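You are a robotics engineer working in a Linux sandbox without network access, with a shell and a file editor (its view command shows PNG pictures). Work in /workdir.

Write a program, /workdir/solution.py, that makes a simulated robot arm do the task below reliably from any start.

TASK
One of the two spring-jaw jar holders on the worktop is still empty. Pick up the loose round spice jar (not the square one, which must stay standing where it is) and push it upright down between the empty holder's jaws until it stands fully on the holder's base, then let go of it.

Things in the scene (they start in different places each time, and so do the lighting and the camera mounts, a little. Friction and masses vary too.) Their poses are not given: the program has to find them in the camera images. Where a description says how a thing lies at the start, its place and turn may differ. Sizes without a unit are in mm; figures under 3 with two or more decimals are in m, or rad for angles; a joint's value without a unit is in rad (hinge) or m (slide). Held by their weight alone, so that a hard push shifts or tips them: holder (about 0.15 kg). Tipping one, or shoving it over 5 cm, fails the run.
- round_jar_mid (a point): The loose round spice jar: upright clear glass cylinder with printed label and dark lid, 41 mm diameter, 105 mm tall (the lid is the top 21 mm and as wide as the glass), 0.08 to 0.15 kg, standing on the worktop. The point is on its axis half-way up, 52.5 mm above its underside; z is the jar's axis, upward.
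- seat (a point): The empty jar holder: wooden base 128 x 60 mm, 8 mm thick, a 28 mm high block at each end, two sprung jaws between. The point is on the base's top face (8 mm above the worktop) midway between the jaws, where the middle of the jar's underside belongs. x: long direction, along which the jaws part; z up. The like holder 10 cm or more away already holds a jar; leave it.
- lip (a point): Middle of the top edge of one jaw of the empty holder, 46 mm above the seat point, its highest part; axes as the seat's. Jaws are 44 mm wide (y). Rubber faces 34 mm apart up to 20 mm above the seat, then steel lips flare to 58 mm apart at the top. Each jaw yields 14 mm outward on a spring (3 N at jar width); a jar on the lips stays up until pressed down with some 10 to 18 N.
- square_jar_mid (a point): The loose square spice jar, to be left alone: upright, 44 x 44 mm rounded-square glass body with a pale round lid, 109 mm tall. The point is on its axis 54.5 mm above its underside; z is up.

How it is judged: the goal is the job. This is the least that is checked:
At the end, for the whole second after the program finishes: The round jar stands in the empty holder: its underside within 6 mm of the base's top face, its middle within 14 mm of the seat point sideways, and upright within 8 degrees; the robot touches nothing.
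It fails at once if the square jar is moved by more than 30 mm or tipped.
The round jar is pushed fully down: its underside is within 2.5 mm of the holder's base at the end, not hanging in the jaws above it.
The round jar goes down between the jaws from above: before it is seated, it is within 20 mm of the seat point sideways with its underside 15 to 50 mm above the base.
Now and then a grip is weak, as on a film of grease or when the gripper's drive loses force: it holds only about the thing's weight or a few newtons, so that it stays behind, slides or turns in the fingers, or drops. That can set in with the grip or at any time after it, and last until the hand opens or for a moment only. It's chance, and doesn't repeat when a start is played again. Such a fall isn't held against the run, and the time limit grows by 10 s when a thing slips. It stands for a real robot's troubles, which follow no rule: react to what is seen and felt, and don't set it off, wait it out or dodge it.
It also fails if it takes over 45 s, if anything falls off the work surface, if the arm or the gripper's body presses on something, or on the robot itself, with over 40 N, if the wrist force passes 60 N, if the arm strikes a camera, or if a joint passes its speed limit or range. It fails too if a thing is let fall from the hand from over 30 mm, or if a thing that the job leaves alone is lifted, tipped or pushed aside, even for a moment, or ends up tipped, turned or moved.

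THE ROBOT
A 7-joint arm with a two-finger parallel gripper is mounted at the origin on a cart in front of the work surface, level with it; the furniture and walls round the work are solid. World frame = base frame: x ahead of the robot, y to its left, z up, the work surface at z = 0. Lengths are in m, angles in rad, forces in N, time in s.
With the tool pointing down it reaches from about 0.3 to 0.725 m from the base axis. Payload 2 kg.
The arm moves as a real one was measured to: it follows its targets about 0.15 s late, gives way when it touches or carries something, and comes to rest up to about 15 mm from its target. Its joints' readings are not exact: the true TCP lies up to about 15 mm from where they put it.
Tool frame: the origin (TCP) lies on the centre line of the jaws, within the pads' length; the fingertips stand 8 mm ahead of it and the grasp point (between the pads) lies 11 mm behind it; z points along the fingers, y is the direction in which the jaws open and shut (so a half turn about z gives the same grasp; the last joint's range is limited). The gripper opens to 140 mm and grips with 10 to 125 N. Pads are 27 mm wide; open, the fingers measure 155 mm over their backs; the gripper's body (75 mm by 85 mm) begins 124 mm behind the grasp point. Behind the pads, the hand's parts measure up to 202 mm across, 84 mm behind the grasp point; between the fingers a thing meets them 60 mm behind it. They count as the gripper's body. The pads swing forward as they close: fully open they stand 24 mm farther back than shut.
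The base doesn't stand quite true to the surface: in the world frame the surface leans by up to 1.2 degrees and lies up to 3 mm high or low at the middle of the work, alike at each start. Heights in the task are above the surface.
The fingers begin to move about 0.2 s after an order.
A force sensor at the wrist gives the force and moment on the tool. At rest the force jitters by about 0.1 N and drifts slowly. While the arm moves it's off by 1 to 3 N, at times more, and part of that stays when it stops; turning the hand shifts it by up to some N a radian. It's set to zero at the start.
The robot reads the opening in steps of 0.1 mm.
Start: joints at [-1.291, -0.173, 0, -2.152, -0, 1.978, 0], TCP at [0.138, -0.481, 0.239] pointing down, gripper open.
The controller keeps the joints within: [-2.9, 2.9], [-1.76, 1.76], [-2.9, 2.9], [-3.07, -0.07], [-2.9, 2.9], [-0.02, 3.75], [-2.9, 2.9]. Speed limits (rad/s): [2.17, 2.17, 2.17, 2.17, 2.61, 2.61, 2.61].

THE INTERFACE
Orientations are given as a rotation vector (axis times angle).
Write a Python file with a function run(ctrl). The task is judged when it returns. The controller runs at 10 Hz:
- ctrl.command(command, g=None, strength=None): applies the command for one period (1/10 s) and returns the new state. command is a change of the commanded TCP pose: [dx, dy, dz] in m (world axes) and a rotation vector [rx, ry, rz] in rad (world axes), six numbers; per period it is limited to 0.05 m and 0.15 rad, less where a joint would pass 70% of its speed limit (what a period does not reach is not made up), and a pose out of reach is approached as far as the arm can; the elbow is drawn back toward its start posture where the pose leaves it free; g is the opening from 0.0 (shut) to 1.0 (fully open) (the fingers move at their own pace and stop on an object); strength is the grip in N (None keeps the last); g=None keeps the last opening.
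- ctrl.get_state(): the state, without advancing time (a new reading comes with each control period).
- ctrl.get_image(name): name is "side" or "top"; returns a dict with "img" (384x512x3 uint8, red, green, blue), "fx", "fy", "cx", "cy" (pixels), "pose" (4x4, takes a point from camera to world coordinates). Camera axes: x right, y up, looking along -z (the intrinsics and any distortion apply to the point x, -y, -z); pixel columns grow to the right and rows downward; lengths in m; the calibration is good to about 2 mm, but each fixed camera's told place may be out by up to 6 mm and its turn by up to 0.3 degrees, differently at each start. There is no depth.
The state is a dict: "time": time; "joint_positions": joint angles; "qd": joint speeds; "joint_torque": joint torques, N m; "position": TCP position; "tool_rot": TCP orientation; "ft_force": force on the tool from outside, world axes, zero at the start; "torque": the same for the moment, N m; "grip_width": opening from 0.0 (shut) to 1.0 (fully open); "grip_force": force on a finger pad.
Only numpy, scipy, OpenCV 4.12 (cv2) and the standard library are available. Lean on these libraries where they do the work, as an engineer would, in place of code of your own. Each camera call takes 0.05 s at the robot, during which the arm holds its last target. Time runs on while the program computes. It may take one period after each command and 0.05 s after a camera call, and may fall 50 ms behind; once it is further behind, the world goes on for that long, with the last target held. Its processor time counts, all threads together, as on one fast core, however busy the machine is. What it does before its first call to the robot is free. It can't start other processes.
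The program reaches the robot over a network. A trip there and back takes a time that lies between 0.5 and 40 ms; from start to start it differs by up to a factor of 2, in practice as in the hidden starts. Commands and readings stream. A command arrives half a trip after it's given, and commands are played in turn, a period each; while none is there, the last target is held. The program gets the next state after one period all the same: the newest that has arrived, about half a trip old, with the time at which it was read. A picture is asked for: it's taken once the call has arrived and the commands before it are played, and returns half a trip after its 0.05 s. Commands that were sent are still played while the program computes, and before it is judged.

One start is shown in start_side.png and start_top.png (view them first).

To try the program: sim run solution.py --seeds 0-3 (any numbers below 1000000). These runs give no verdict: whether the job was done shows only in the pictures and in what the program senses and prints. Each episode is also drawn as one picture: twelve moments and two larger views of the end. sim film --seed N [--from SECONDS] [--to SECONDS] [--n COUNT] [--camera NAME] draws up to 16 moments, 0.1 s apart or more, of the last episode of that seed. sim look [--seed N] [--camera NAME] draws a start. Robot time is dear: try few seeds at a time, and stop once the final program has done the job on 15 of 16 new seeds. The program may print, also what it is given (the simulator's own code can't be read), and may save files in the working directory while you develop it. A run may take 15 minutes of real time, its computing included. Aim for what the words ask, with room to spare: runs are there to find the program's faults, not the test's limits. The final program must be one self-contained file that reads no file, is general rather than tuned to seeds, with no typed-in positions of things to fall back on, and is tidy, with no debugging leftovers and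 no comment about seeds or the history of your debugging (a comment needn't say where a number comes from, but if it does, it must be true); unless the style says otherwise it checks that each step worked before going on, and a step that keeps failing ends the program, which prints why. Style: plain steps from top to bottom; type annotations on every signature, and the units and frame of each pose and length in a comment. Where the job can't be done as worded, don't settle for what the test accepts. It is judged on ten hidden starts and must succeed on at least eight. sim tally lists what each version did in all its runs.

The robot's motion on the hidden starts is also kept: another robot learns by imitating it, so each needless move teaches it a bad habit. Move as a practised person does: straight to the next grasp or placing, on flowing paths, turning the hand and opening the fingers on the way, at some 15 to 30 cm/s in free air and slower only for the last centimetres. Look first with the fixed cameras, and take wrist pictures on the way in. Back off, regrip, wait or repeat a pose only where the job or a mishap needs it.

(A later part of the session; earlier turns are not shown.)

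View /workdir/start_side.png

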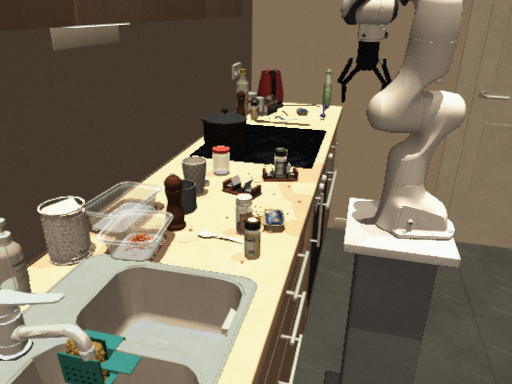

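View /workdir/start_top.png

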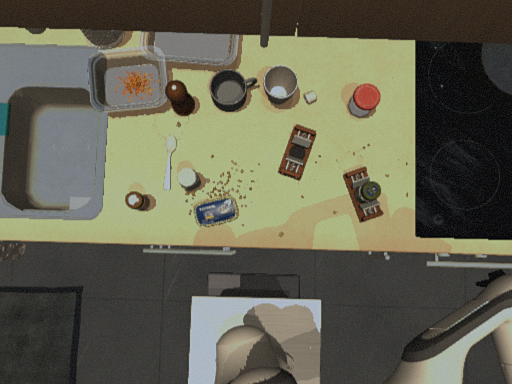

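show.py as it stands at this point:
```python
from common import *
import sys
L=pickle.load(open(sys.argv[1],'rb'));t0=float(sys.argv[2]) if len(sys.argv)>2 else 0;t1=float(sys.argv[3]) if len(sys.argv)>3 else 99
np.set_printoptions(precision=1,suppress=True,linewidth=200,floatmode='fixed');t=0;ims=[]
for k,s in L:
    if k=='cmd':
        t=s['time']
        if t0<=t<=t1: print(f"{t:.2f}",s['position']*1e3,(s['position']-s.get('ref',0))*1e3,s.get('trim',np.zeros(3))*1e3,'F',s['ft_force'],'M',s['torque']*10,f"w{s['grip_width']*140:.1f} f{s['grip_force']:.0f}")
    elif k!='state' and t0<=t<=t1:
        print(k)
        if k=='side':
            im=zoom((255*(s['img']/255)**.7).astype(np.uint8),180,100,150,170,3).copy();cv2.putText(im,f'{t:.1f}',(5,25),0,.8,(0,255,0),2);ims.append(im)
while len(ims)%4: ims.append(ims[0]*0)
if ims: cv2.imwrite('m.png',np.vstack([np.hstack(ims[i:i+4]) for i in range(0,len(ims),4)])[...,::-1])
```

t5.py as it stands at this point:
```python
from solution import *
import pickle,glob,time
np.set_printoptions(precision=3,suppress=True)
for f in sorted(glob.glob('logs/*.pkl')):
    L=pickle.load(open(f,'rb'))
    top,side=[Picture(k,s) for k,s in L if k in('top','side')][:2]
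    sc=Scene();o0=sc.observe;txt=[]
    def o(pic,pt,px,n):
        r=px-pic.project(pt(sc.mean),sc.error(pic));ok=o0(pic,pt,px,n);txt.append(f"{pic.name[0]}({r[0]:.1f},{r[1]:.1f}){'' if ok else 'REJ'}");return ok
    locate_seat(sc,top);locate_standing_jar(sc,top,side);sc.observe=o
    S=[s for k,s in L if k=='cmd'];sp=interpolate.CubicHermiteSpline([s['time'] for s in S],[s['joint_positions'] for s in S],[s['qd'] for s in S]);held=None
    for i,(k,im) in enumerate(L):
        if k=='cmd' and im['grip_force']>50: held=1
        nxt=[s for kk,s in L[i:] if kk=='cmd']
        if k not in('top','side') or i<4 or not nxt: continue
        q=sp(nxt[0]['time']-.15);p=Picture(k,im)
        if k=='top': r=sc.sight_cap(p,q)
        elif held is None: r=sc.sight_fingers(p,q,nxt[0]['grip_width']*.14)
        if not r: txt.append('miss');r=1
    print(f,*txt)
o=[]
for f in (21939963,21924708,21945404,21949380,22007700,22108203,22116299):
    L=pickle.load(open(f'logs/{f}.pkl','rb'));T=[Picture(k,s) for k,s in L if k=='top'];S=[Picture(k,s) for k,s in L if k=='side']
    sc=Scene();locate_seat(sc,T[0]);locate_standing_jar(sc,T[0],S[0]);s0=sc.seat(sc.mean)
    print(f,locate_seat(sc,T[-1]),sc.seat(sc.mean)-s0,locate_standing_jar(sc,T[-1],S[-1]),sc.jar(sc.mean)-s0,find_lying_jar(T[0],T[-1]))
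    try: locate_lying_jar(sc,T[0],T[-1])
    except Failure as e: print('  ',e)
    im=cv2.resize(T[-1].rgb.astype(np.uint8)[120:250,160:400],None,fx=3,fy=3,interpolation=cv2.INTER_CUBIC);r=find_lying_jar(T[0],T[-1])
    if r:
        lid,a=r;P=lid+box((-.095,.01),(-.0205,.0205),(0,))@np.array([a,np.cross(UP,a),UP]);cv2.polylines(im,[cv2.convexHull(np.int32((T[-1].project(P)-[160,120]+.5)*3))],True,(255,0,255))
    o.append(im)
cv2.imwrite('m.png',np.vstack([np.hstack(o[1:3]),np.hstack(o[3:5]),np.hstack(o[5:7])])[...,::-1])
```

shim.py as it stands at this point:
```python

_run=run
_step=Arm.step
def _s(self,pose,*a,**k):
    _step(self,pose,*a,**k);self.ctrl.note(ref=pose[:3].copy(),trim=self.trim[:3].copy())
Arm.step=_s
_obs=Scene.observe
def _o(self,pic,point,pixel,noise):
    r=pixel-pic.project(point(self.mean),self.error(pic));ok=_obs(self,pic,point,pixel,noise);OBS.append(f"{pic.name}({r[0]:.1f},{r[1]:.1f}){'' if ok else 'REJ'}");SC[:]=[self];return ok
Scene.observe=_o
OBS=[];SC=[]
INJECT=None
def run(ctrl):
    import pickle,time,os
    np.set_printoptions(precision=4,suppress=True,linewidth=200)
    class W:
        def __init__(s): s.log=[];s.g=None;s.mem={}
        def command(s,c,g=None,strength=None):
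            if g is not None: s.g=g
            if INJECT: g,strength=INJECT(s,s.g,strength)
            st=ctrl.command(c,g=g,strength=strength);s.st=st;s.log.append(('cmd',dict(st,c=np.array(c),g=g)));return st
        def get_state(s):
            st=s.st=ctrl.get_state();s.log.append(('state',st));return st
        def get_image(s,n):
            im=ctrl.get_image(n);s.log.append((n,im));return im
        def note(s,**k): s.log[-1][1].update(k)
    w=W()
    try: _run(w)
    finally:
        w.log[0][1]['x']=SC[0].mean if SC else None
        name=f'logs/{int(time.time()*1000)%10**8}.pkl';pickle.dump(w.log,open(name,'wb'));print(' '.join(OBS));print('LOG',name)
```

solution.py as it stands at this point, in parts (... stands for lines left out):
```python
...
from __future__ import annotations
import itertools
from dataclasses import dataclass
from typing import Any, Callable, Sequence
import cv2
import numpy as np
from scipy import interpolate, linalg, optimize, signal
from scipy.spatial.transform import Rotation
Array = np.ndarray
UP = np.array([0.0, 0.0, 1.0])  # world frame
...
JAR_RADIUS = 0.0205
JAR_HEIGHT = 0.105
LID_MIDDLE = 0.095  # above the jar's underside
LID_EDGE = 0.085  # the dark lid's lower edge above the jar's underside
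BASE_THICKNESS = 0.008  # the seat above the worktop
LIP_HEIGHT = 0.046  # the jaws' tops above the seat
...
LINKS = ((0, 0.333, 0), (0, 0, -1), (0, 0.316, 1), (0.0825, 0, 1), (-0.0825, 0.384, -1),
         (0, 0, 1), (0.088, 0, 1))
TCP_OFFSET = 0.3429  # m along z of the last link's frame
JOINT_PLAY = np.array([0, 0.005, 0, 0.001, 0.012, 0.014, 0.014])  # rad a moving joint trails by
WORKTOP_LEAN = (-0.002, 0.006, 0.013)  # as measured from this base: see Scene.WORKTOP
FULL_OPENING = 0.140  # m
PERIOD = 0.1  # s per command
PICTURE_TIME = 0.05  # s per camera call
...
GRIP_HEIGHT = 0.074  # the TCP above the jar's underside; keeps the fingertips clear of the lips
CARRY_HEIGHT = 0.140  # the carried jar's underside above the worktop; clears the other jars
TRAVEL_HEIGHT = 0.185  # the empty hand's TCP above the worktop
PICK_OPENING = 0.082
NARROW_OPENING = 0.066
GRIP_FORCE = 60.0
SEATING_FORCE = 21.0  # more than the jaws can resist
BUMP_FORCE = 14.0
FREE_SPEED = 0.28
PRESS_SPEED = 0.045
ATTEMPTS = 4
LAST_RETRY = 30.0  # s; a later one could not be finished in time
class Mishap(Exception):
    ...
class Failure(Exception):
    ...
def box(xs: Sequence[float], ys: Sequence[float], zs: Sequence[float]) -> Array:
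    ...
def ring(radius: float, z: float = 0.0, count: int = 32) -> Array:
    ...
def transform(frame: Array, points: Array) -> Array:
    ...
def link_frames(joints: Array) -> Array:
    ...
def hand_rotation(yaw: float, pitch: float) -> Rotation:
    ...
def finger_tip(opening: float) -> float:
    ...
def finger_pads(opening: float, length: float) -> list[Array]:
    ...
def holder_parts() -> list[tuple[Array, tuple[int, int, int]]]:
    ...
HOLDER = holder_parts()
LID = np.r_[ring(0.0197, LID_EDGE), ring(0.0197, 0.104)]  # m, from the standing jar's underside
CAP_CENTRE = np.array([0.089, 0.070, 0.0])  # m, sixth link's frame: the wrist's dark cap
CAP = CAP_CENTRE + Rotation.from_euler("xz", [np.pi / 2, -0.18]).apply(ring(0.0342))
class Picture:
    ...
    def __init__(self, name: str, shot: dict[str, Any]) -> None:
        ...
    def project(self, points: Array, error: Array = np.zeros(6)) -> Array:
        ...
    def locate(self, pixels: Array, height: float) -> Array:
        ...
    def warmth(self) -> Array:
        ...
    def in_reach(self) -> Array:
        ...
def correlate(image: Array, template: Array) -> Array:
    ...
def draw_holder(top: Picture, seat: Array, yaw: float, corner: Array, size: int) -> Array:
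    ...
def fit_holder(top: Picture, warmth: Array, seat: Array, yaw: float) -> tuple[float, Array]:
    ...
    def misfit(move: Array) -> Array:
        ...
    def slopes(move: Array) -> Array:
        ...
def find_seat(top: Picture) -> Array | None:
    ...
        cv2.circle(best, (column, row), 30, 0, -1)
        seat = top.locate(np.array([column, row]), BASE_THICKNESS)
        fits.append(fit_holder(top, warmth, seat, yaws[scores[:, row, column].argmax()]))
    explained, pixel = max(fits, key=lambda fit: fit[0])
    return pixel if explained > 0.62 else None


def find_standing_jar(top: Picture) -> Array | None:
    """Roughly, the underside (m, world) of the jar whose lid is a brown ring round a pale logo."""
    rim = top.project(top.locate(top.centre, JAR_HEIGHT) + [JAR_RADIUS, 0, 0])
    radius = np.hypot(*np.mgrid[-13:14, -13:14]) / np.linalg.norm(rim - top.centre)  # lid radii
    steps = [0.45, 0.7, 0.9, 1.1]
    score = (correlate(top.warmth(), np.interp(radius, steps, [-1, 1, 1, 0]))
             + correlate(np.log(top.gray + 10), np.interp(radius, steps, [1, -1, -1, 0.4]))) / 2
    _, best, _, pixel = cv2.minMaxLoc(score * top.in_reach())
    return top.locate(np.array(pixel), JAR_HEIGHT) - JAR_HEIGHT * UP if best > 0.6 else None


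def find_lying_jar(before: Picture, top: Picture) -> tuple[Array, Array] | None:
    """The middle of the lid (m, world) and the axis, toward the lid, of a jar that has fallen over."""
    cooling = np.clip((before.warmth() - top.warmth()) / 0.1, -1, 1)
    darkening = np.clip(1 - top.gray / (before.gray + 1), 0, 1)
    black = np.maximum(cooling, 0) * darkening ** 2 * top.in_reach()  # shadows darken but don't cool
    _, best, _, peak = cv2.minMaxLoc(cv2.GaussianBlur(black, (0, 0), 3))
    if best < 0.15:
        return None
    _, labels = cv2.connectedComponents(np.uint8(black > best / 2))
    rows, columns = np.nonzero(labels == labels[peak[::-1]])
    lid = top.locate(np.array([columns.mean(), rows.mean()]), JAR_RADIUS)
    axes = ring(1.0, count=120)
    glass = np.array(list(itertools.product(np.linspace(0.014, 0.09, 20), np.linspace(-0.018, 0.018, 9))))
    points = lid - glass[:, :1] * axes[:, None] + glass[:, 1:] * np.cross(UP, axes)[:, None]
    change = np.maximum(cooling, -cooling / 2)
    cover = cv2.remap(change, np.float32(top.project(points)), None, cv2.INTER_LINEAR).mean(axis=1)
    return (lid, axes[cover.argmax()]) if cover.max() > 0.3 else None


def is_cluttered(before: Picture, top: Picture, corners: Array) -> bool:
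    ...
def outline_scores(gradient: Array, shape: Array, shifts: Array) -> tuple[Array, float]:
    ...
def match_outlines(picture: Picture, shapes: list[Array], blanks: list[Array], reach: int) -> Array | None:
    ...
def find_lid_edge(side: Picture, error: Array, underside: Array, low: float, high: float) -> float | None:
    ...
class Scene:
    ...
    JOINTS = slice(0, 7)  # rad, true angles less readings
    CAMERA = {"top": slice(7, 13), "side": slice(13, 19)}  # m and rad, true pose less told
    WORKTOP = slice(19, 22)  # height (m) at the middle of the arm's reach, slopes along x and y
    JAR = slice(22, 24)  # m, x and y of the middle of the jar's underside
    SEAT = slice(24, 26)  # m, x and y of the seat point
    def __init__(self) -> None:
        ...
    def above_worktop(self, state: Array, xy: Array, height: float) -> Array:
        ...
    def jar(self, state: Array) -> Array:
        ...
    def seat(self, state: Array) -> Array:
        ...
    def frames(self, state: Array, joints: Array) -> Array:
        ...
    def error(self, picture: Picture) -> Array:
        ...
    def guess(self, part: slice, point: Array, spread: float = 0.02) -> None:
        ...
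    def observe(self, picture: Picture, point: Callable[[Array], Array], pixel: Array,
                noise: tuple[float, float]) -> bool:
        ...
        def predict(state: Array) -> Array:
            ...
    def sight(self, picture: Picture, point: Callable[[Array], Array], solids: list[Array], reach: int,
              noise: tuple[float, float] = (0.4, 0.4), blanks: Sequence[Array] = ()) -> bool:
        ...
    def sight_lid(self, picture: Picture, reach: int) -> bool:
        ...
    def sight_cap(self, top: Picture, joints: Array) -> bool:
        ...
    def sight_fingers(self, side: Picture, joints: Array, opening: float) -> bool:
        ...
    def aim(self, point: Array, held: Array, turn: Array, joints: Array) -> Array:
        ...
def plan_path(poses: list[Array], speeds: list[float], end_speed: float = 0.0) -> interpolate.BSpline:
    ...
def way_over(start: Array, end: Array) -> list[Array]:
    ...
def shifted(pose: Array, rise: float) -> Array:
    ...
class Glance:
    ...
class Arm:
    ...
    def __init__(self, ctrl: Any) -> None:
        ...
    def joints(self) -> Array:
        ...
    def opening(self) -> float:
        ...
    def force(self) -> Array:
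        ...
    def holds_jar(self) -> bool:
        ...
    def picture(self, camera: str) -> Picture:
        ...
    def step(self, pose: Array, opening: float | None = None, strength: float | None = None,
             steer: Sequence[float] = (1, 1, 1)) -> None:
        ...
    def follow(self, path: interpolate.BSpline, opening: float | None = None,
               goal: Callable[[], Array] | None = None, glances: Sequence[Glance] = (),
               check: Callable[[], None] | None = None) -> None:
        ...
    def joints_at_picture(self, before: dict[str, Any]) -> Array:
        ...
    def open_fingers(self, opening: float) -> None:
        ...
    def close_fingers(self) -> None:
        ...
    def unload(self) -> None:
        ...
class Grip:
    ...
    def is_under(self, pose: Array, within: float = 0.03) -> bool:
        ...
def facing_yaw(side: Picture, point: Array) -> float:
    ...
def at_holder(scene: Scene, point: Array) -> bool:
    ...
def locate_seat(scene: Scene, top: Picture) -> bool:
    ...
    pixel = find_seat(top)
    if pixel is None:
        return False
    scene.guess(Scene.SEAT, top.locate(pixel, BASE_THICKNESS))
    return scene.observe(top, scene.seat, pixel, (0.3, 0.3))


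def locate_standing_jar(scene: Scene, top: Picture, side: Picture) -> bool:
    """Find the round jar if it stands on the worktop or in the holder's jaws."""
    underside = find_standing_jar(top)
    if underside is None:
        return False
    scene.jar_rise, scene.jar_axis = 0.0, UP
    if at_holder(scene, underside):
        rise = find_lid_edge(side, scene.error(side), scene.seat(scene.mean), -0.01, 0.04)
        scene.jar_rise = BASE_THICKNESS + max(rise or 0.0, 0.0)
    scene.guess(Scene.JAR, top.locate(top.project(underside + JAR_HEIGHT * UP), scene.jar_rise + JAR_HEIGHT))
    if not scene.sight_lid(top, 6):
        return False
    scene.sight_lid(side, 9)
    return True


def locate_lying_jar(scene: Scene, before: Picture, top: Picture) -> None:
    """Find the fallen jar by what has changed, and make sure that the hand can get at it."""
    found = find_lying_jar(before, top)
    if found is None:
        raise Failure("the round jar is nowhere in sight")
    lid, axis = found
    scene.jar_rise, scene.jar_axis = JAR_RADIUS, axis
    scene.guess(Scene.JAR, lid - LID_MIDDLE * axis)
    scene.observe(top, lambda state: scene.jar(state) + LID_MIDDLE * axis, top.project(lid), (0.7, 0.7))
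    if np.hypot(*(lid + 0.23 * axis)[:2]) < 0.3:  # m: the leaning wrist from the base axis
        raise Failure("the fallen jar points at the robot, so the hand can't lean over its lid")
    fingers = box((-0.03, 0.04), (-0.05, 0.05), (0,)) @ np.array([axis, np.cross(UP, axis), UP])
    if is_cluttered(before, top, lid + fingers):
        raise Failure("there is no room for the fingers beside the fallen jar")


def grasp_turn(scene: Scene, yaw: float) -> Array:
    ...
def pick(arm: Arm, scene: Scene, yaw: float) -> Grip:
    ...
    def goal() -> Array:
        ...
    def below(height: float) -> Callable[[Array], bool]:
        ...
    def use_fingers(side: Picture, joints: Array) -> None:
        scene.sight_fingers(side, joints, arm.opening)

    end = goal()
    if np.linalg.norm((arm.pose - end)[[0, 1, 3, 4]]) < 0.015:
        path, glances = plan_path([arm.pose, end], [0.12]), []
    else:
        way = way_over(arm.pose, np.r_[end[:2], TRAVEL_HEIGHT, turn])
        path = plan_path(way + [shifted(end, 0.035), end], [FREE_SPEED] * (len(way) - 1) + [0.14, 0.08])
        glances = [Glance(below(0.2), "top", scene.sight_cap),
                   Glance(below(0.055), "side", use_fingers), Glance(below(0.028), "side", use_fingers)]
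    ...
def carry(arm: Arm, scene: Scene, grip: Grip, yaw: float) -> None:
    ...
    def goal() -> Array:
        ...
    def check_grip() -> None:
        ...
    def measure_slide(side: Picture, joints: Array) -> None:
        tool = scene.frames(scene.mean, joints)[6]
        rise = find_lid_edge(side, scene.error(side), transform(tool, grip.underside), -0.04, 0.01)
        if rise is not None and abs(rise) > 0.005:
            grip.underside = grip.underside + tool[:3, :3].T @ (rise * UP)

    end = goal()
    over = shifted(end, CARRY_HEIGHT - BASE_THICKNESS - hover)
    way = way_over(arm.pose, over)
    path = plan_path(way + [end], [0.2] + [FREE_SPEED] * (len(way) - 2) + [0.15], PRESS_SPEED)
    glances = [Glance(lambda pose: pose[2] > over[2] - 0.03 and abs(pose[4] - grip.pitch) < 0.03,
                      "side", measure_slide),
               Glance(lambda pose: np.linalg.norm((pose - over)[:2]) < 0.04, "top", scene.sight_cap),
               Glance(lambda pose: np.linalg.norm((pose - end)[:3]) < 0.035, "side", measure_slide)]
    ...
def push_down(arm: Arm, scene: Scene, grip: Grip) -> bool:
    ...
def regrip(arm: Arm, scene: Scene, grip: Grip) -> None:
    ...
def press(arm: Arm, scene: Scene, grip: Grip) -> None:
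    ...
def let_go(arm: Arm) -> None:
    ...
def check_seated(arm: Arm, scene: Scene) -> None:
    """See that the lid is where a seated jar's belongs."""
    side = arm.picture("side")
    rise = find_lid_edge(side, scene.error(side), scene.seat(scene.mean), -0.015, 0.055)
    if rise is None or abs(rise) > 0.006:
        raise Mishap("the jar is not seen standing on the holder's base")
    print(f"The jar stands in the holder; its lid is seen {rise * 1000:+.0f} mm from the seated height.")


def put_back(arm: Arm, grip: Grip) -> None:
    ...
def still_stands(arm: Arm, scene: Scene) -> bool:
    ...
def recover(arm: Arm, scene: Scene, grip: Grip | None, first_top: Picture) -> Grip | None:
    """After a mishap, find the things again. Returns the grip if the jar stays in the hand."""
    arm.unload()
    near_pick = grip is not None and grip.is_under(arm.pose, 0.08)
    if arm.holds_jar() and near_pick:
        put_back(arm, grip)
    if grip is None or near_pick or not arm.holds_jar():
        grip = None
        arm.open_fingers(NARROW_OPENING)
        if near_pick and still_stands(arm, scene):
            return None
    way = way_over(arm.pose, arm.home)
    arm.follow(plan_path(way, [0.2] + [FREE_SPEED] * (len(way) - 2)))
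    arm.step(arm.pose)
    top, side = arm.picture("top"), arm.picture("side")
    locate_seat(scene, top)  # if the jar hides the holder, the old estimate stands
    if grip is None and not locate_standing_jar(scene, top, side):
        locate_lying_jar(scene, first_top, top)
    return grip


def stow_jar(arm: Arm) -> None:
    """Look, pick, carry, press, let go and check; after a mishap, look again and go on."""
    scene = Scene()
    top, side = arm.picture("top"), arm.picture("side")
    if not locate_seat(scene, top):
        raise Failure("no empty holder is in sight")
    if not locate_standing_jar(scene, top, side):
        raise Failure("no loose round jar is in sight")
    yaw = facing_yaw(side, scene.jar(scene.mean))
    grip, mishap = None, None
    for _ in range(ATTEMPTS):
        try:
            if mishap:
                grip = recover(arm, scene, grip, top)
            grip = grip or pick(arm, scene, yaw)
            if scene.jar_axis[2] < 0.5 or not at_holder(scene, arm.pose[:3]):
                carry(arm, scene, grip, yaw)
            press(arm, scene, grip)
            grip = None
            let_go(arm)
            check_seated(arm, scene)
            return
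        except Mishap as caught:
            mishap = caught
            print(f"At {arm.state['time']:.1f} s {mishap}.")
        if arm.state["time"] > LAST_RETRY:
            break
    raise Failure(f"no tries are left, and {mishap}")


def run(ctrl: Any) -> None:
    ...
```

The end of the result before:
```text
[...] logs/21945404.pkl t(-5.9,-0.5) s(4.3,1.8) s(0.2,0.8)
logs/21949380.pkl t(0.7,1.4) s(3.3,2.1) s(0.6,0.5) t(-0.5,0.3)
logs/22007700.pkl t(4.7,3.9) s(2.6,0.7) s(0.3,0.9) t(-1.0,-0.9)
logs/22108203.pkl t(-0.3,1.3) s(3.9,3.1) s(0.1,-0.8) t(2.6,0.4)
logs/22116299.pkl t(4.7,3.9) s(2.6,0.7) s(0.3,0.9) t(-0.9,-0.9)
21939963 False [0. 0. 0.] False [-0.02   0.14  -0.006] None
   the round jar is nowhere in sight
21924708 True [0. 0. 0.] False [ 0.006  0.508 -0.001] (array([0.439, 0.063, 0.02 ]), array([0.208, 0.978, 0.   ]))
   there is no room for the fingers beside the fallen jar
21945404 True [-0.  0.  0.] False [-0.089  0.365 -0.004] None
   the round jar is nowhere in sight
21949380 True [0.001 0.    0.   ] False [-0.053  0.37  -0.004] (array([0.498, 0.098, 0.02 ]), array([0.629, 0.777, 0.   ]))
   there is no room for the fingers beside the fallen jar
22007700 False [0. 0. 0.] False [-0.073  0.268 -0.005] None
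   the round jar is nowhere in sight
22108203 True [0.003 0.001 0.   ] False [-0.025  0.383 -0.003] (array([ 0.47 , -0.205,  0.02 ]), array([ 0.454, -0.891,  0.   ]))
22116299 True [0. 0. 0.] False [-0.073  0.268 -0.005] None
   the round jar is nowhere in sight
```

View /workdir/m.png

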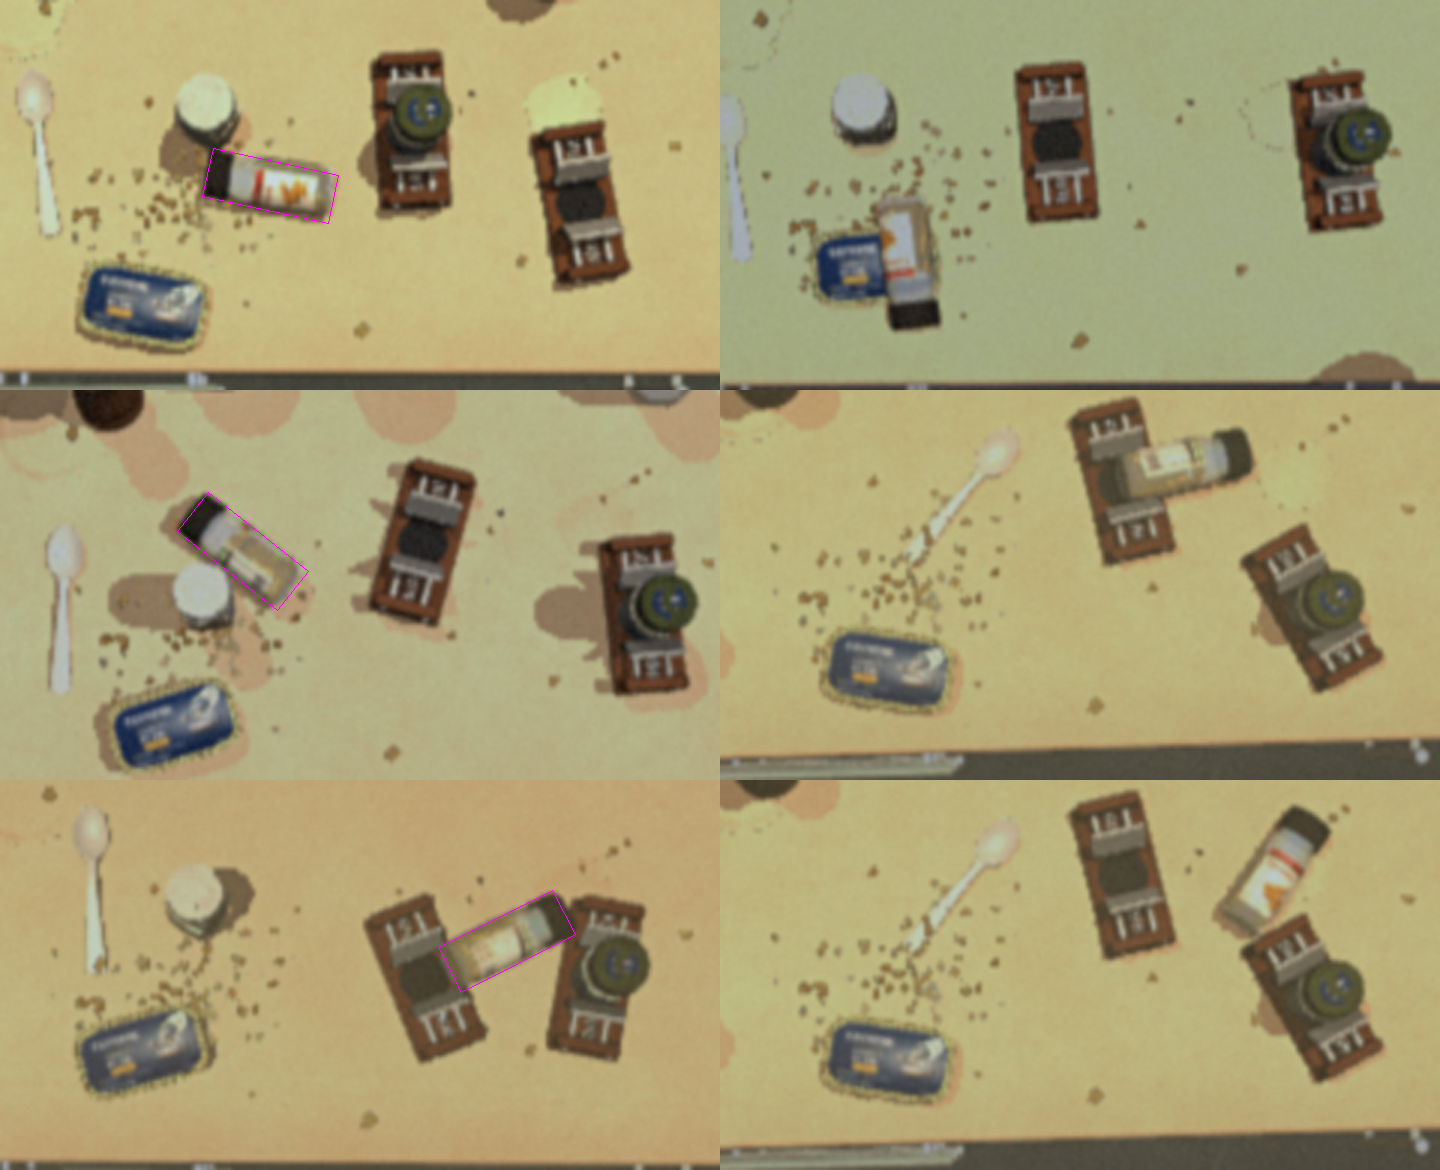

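```bash
cd /workdir; python3 show.py logs/21939963.pkl 5 6.4 | cut -c1-100; python3 - <<'E'
s=open('solution.py').read()
def rep(a,b):
    global s
    assert s.count(a)==1,(s.count(a),a); s=s.replace(a,b)
rep("""    black = np.maximum(cooling, 0) * darkening ** 2 * top.in_reach()  # shadows darken but don't cool
    _, best, _, peak = cv2.minMaxLoc(cv2.GaussianBlur(black, (0, 0), 3))
    if best < 0.15:
        return None
    _, labels = cv2.connectedComponents(np.uint8(black > best / 2))""","""    black = darkening ** 2 * (1 + cooling / 2) * top.in_reach()  # shadows darken less and don't cool
    _, best, _, peak = cv2.minMaxLoc(cv2.GaussianBlur(black, (0, 0), 2.5))
    if best < 0.2:
        return None
    _, labels = cv2.connectedComponents(np.uint8(cv2.GaussianBlur(black, (0, 0), 1) > 0.65 * best))""")
rep("""    _, best, _, pixel = cv2.minMaxLoc(score * top.in_reach())
""","""    _, best, _, pixel = cv2.minMaxLoc(score * top.in_reach());print('   lid',best,pixel)
""")
rep("    return (lid, axes[cover","    print('   ly',best,cover.max())\n    return (lid, axes[cover")
open('sol_t.py','w').write(s)
E
sed 's/from solution/from sol_t/; s/sorted(glob.glob(.logs.*/[]:/' t5.py > t6.py; python3 t6.py
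```

View /workdir/m.png

```text
5.00 [494.6  66.4 141.9] [  5.9  -3.7 -32.3] [-5.4  2.3  2.4] F [1.5 1.2 0.2] M [ 0.4 -0.6  0.0] w37
5.10 [491.9  66.9 165.1] [  2.3   5.9 -39.7] [-6.3  3.2  2.5] F [ 0.3  1.1 -1.7] M [1.6 0.0 0.1] w37
side
5.25 [489.0  60.6 201.3] [ -3.1  19.7 -17.1] [-6.0  2.7  2.0] F [-0.1  1.7  0.6] M [ 2.2 -0.3  0.1] 
5.35 [487.9  48.6 217.1] [-7.6 34.6 -4.2] [-5.0  2.4  0.7] F [-0.9  1.8 -0.7] M [3.4 0.6 0.2] w37.9 
5.45 [488.5  27.7 223.9] [-10.5  41.6   2.5] [-3.5  2.5 -0.5] F [2.5 2.1 0.8] M [ 3.2 -0.4  0.2] w37
5.55 [490.1  -2.0 223.8] [-14.3  50.2   8.3] [-1.3  2.9 -1.3] F [ 0.2  1.8 -2.3] M [ 1.3 -0.1  0.1] 
top
5.70 [493.2 -50.6 215.9] [-13.2  16.4  15.0] [ 1.9  3.8 -2.2] F [-1.0 -2.6 -0.0] M [-5.4 -0.2  0.1] 
5.80 [497.1 -65.8 204.9] [-9.8  4.7 28.9] [ 4.5  5.1 -2.5] F [-0.6 -3.0  0.9] M [-3.5 -1.0 -0.0] w37
side
5.96 [503.2 -68.8 174.4] [-3.9  1.9 13.8] [ 5.6  4.7 -2.2] F [ 1.3  0.4 -1.3] M [-0.3 -0.9 -0.0] w42
6.06 [506.5 -67.9 159.6] [-0.9  3.0  9.1] [ 5.7  3.9 -1.9] F [ 0.4 -1.1  0.7] M [-0.1 -1.6  0.1] w42
6.16 [508.9 -67.0 149.0] [1.2 3.9 1.6] [ 5.3  2.7 -1.2] F [ 0.3 -0.3 -1.0] M [ 0.1 -1.4 -0.1] w42.4 
6.26 [510.0 -67.2 143.2] [ 1.9  3.7 -1.5] [ 4.6  1.6 -1.2] F [ 0.6 -0.6 -1.5] M [-0.2 -1.1 -0.1] w42
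6.36 [510.8 -67.6 141.7] [2.6 3.3 0.0] [ 3.8  0.6 -1.2] F [ 0.6  0.0 -0.2] M [-0.0 -1.2 -0.0] w20.1 
   lid 0.7345731258392334 (234, 150)
   lid 0.4749827980995178 (294, 140)
   ly 0.20678293704986572 0.36026824
21939963 False [0. 0. 0.] False [-0.02   0.14  -0.006] (array([ 0.479, -0.007,  0.02 ]), array([-0.208,  0.978,  0.   ]))
   ly 0.20678293704986572 0.36026824
   ly 0.20678293704986572 0.36026824
   lid 0.6748538017272949 (142, 179)
   lid 0.5059046149253845 (306, 91)
   ly 0.7561562657356262 0.6144188
21924708 True [0. 0. 0.] False [ 0.006  0.508 -0.001] (array([0.438, 0.065, 0.02 ]), array([0.105, 0.995, 0.   ]))
   ly 0.7561562657356262 0.6144188
   there is no room for the fingers beside the fallen jar
   ly 0.7561562657356262 0.6144188
   lid 0.7148658037185669 (115, 201)
   lid 0.5689610242843628 (305, 93)
   ly 0.5718176364898682 0.48661134
21945404 True [-0.  0.  0.] False [-0.089  0.365 -0.004] (array([0.329, 0.091, 0.02 ]), array([-0.988, -0.156,  0.   ]))
   ly 0.5718176364898682 0.48661134
   the fallen jar points at the robot, so the hand can't lean over its lid
   ly 0.5718176364898682 0.48661134
   lid 0.7860646843910217 (144, 190)
   lid 0.5083098411560059 (315, 101)
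   ly 0.714360237121582 0.4377277
21949380 True [0.001 0.    0.   ] False [-0.053  0.37  -0.004] (array([0.499, 0.1  , 0.02 ]), array([0.629, 0.777, 0.   ]))
   ly 0.714360237121582 0.4377277
   there is no room for the fingers beside the fallen jar
   ly 0.714360237121582 0.4377277
   lid 0.7361345887184143 (180, 180)
   lid 0.4849643111228943 (307, 83)
   ly 0.39376863837242126 0.5678619
22007700 False [0. 0. 0.] False [-0.073  0.268 -0.005] (array([ 0.503, -0.183,  0.02 ]), array([ 0.156, -0.988,  0.   ]))
   ly 0.39376863837242126 0.5678619
   ly 0.39376863837242126 0.5678619
   lid 0.7310060262680054 (138, 193)
   lid 0.40652376413345337 (366, 181)
   ly 0.4243534803390503 0.4932037
22108203 True [0.003 0.001 0.   ] False [-0.025  0.383 -0.003] (array([ 0.47 , -0.206,  0.02 ]), array([ 0.454, -0.891,  0.   ]))
   ly 0.4243534803390503 0.4932037
   ly 0.4243534803390503 0.4932037
   lid 0.7361345887184143 (180, 180)
   lid 0.4826153814792633 (307, 83)
   ly 0.3872901499271393 0.53676313
22116299 True [0. 0. 0.] False [-0.073  0.268 -0.005] (array([ 0.516, -0.24 ,  0.02 ]), array([ 0.866, -0.5  ,  0.   ]))
   ly 0.3872901499271393 0.53676313
   ly 0.3872901499271393 0.53676313
```

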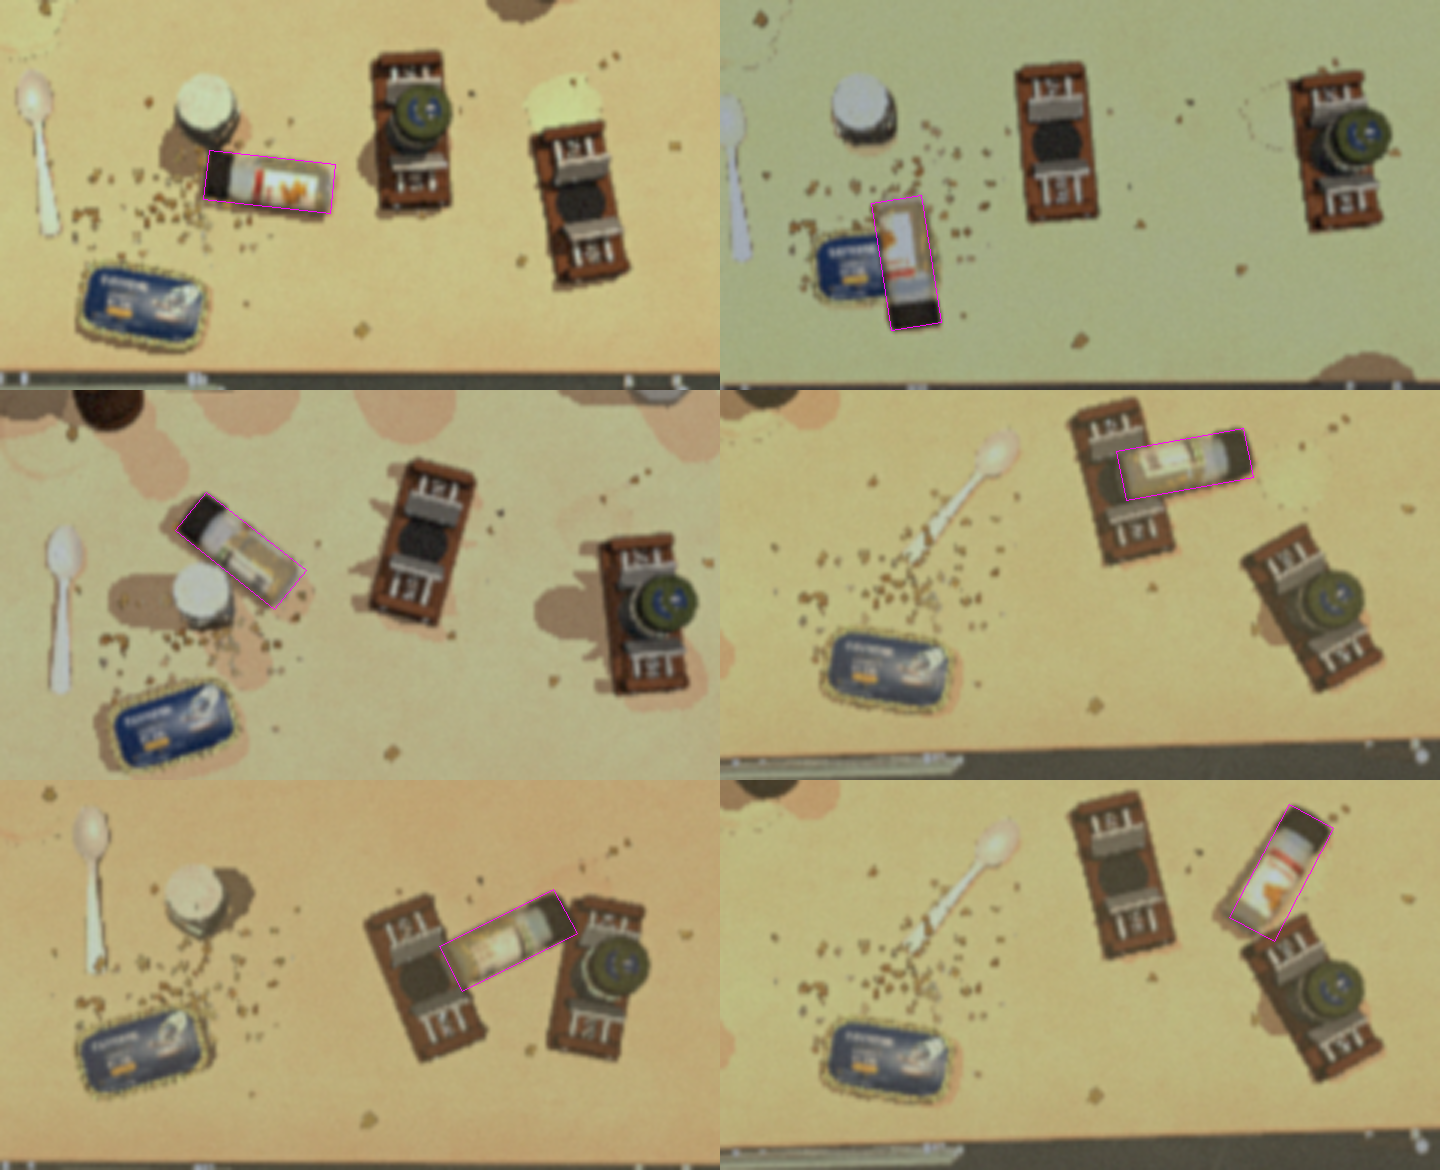

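```bash
cd /workdir; sed -e "s/;print('   lid',best,pixel)//" -e "/print('   ly'/d" sol_t.py > solution.py; python3 - <<'E'
s=open('solution.py').read()
def rep(a,b):
    global s
    assert s.count(a)==1,(s.count(a),a); s=s.replace(a,b)
def between(a,b,new):
    global s
    i=s.index(a);j=s.index(b,i) if b else len(s); s=s[:i]+new+s[j:]
rep('''def find_standing_jar(top: Picture) -> Array | None:
    """Roughly, the underside (m, world) of the jar whose lid is a brown ring round a pale logo."""''','''def find_lid(top: Picture, area: Array) -> tuple[float, Array]:
    """The score and pixel of what, in a masked area, is most like a brown ring round a pale logo."""''')
rep('''cv2.minMaxLoc(score * top.in_reach())
    return top.locate(np.array(pixel), JAR_HEIGHT) - JAR_HEIGHT * UP if best > 0.6 else None''','''cv2.minMaxLoc(score * area)
    return best, np.array(pixel)''')
between("def locate_standing_jar","def locate_lying_jar",'''def locate_standing_jar(scene: Scene, top: Picture, side: Picture, area: Array) -> bool:
    """Find the round jar, in a masked area of the top picture, standing on the worktop or in the jaws."""
    score, pixel = find_lid(top, area)
    in_jaws = at_holder(scene, top.locate(pixel, JAR_HEIGHT))
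    if score < (0.35 if in_jaws else 0.55):  # the holder is a poor background for the lid
        return False
    scene.jar_rise, scene.jar_axis = 0.0, UP
    if in_jaws:
        rise = find_lid_edge(side, scene.error(side), scene.seat(scene.mean), -0.01, 0.04)
        scene.jar_rise = BASE_THICKNESS + max(rise or 0.0, 0.0)
    scene.guess(Scene.JAR, top.locate(pixel, scene.jar_rise + JAR_HEIGHT))
    if in_jaws:
        return scene.observe(top, lambda state: scene.jar(state) + JAR_HEIGHT * UP, pixel, (1.0, 1.0))
    if not scene.sight_lid(top, 6):
        return False
    scene.sight_lid(side, 9)
    return True


''')
rep("""    if grip is None and not locate_standing_jar(scene, top, side):
""","""    changed = cv2.GaussianBlur(abs(top.gray - first_top.gray), (0, 0), 4) > 12
    last_seen = np.int32(top.project(scene.jar(scene.mean) + JAR_HEIGHT * UP)).tolist()
    area = cv2.circle(np.uint8(changed & top.in_reach()), last_seen, 10, 1, -1)
    if grip is None and not locate_standing_jar(scene, top, side, area):
""")
rep("if not locate_standing_jar(scene, top, side):","if not locate_standing_jar(scene, top, side, top.in_reach()):")
rep("""Glance(below(0.2), "top", scene.sight_cap),
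                   Glance(below(0.055)""","""Glance(below(0.08), "top", scene.sight_cap),
                   Glance(below(0.05)""")
rep("below(0.028)","below(0.025)")
rep("""               Glance(lambda pose: np.linalg.norm((pose - over)[:2]) < 0.04, "top", scene.sight_cap),
               Glance(lambda pose: np.linalg.norm((pose - end)[:3]) < 0.035, "side", measure_slide)]""","""               Glance(lambda pose: np.linalg.norm((pose - end)[:2]) < 0.03, "side", measure_slide),
               Glance(lambda pose: np.linalg.norm((pose - end)[:3]) < 0.025, "top", scene.sight_cap)]""")
rep("abs(rise) > 0.005:","abs(rise) > 0.006:")
open('solution.py','w').write(s)
s=open('shim.py').read()
s=s.replace("    try: _run(w)\n","""    try:
        _run(w)
        if AFTER:
            a=Arm(w);a.follow(plan_path(way_over(a.pose,HOME[0])+[],[.25]*8));a.step(a.pose);a.step(a.pose);a.picture('top');a.picture('side')
""").replace("INJECT=None","INJECT=None;AFTER=False;HOME=[np.array([.138,-.48,.239,3.42,0])]")
open('shim.py','w').write(s)
E
cat > inj.py <<'E'

def INJECT(w,g,strength):
    st,m=w.st,w.mem
    if st['grip_force']>25 and 't0' not in m: m['t0']=st['time'];m['p0']=st['position'].copy()
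    if 't0' in m and 'done' not in m:
        seat=SC[0].seat(SC[0].mean);p=st['position']
        frac=1-np.linalg.norm((p-seat)[:2])/np.linalg.norm((m['p0']-seat)[:2])
        mode=MODE(m['p0'])
        if mode[0]=='drop' and (frac>mode[1] or 'n' in m) or mode[0]=='lift' and (st['time']>m['t0']+mode[1]):
            m['n']=m.get('n',0)+1
            if m['n']>mode[2]: m['done']=1
            else: return .0425/.14,strength
        if mode[0]=='weak' and st['time']>m['t0']+mode[1]:
            if g>.3: m['done']=1
            else: return g,15
        if mode[0]=='press' and frac>.9 and (p[2]-seat[2]<.135 or 'n' in m):
            m['n']=1
            if g>.3: m['done']=1
            else: return mode[1]/.14,strength
    if 'done' in m: w.log[0][1]['done']=1
    return g,strength
E
mk(){ (cat solution.py shim.py inj.py; echo "MODE=lambda p:$1"; echo "AFTER=True") > dev.py; echo "== $1"; sim run dev.py --seeds $2 | grep -v -e drawn -e printed; }
mk "('weak',.45)" 40; mk "('press',.0410)" 41; mk "('drop',.05,3)" 4
```

```text
== ('weak',.45)
seed 40: ran (14.79 s, 0.13 s of it while the program computed)
  peaks (forces smoothed over 0.04 s; joint_speed as a share of its limit): {'wrist_N': 25.21, 'joint_speed': 0.28}
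    The jar stands in the holder; its lid is seen +4 mm from the seated height.
    top(0.6,-0.3) top(0.1,-0.1) side(-3.3,0.1) top(4.9,2.8) side(2.5,0.5) side(0.5,-0.2) top(0.0,0.6)
    LOG logs/22453416.pkl
1 run
== ('press',.0410)
seed 41: ran (15.79 s, 0.17 s of it while the program computed)
  peaks (forces smoothed over 0.04 s; joint_speed as a share of its limit): {'wrist_N': 24.78, 'joint_speed': 0.26}
    The fingers slid down the jar; gripping it afresh.
    The jar stands in the holder; its lid is seen +0 mm from the seated height.
    top(0.4,-0.3) top(0.2,0.3) side(-0.6,-3.3) top(1.3,2.9) side(2.1,1.3) side(0.2,0.2) top(0.8,-0.1)
    LOG logs/22506170.pkl
1 run
== ('drop',.05,3)
seed 4: ran (27.68 s, 0.25 s of it while the program computed)
  peaks (forces smoothed over 0.04 s; joint_speed as a share of its limit): {'wrist_N': 25.96, 'joint_speed': 0.66}
    At 4.8 s the grip went weak on lifting.
    At 8.0 s the jar slipped out of the fingers.
    The jar stands in the holder; its lid is seen +4 mm from the seated height.
    top(0.4,-0.2) top(-0.7,-1.1) side(-2.5,1.2) top(-1.2,3.0) side(1.9,1.9) side(-0.1,0.7) side(2.6,0.0) top(-0.2,-2.8) top(-0.8,-2.7) top(-1.5,-2.4) side(2.0,3.2) side(0.4,0.4)
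    LOG logs/22584685.pkl
1 run
```

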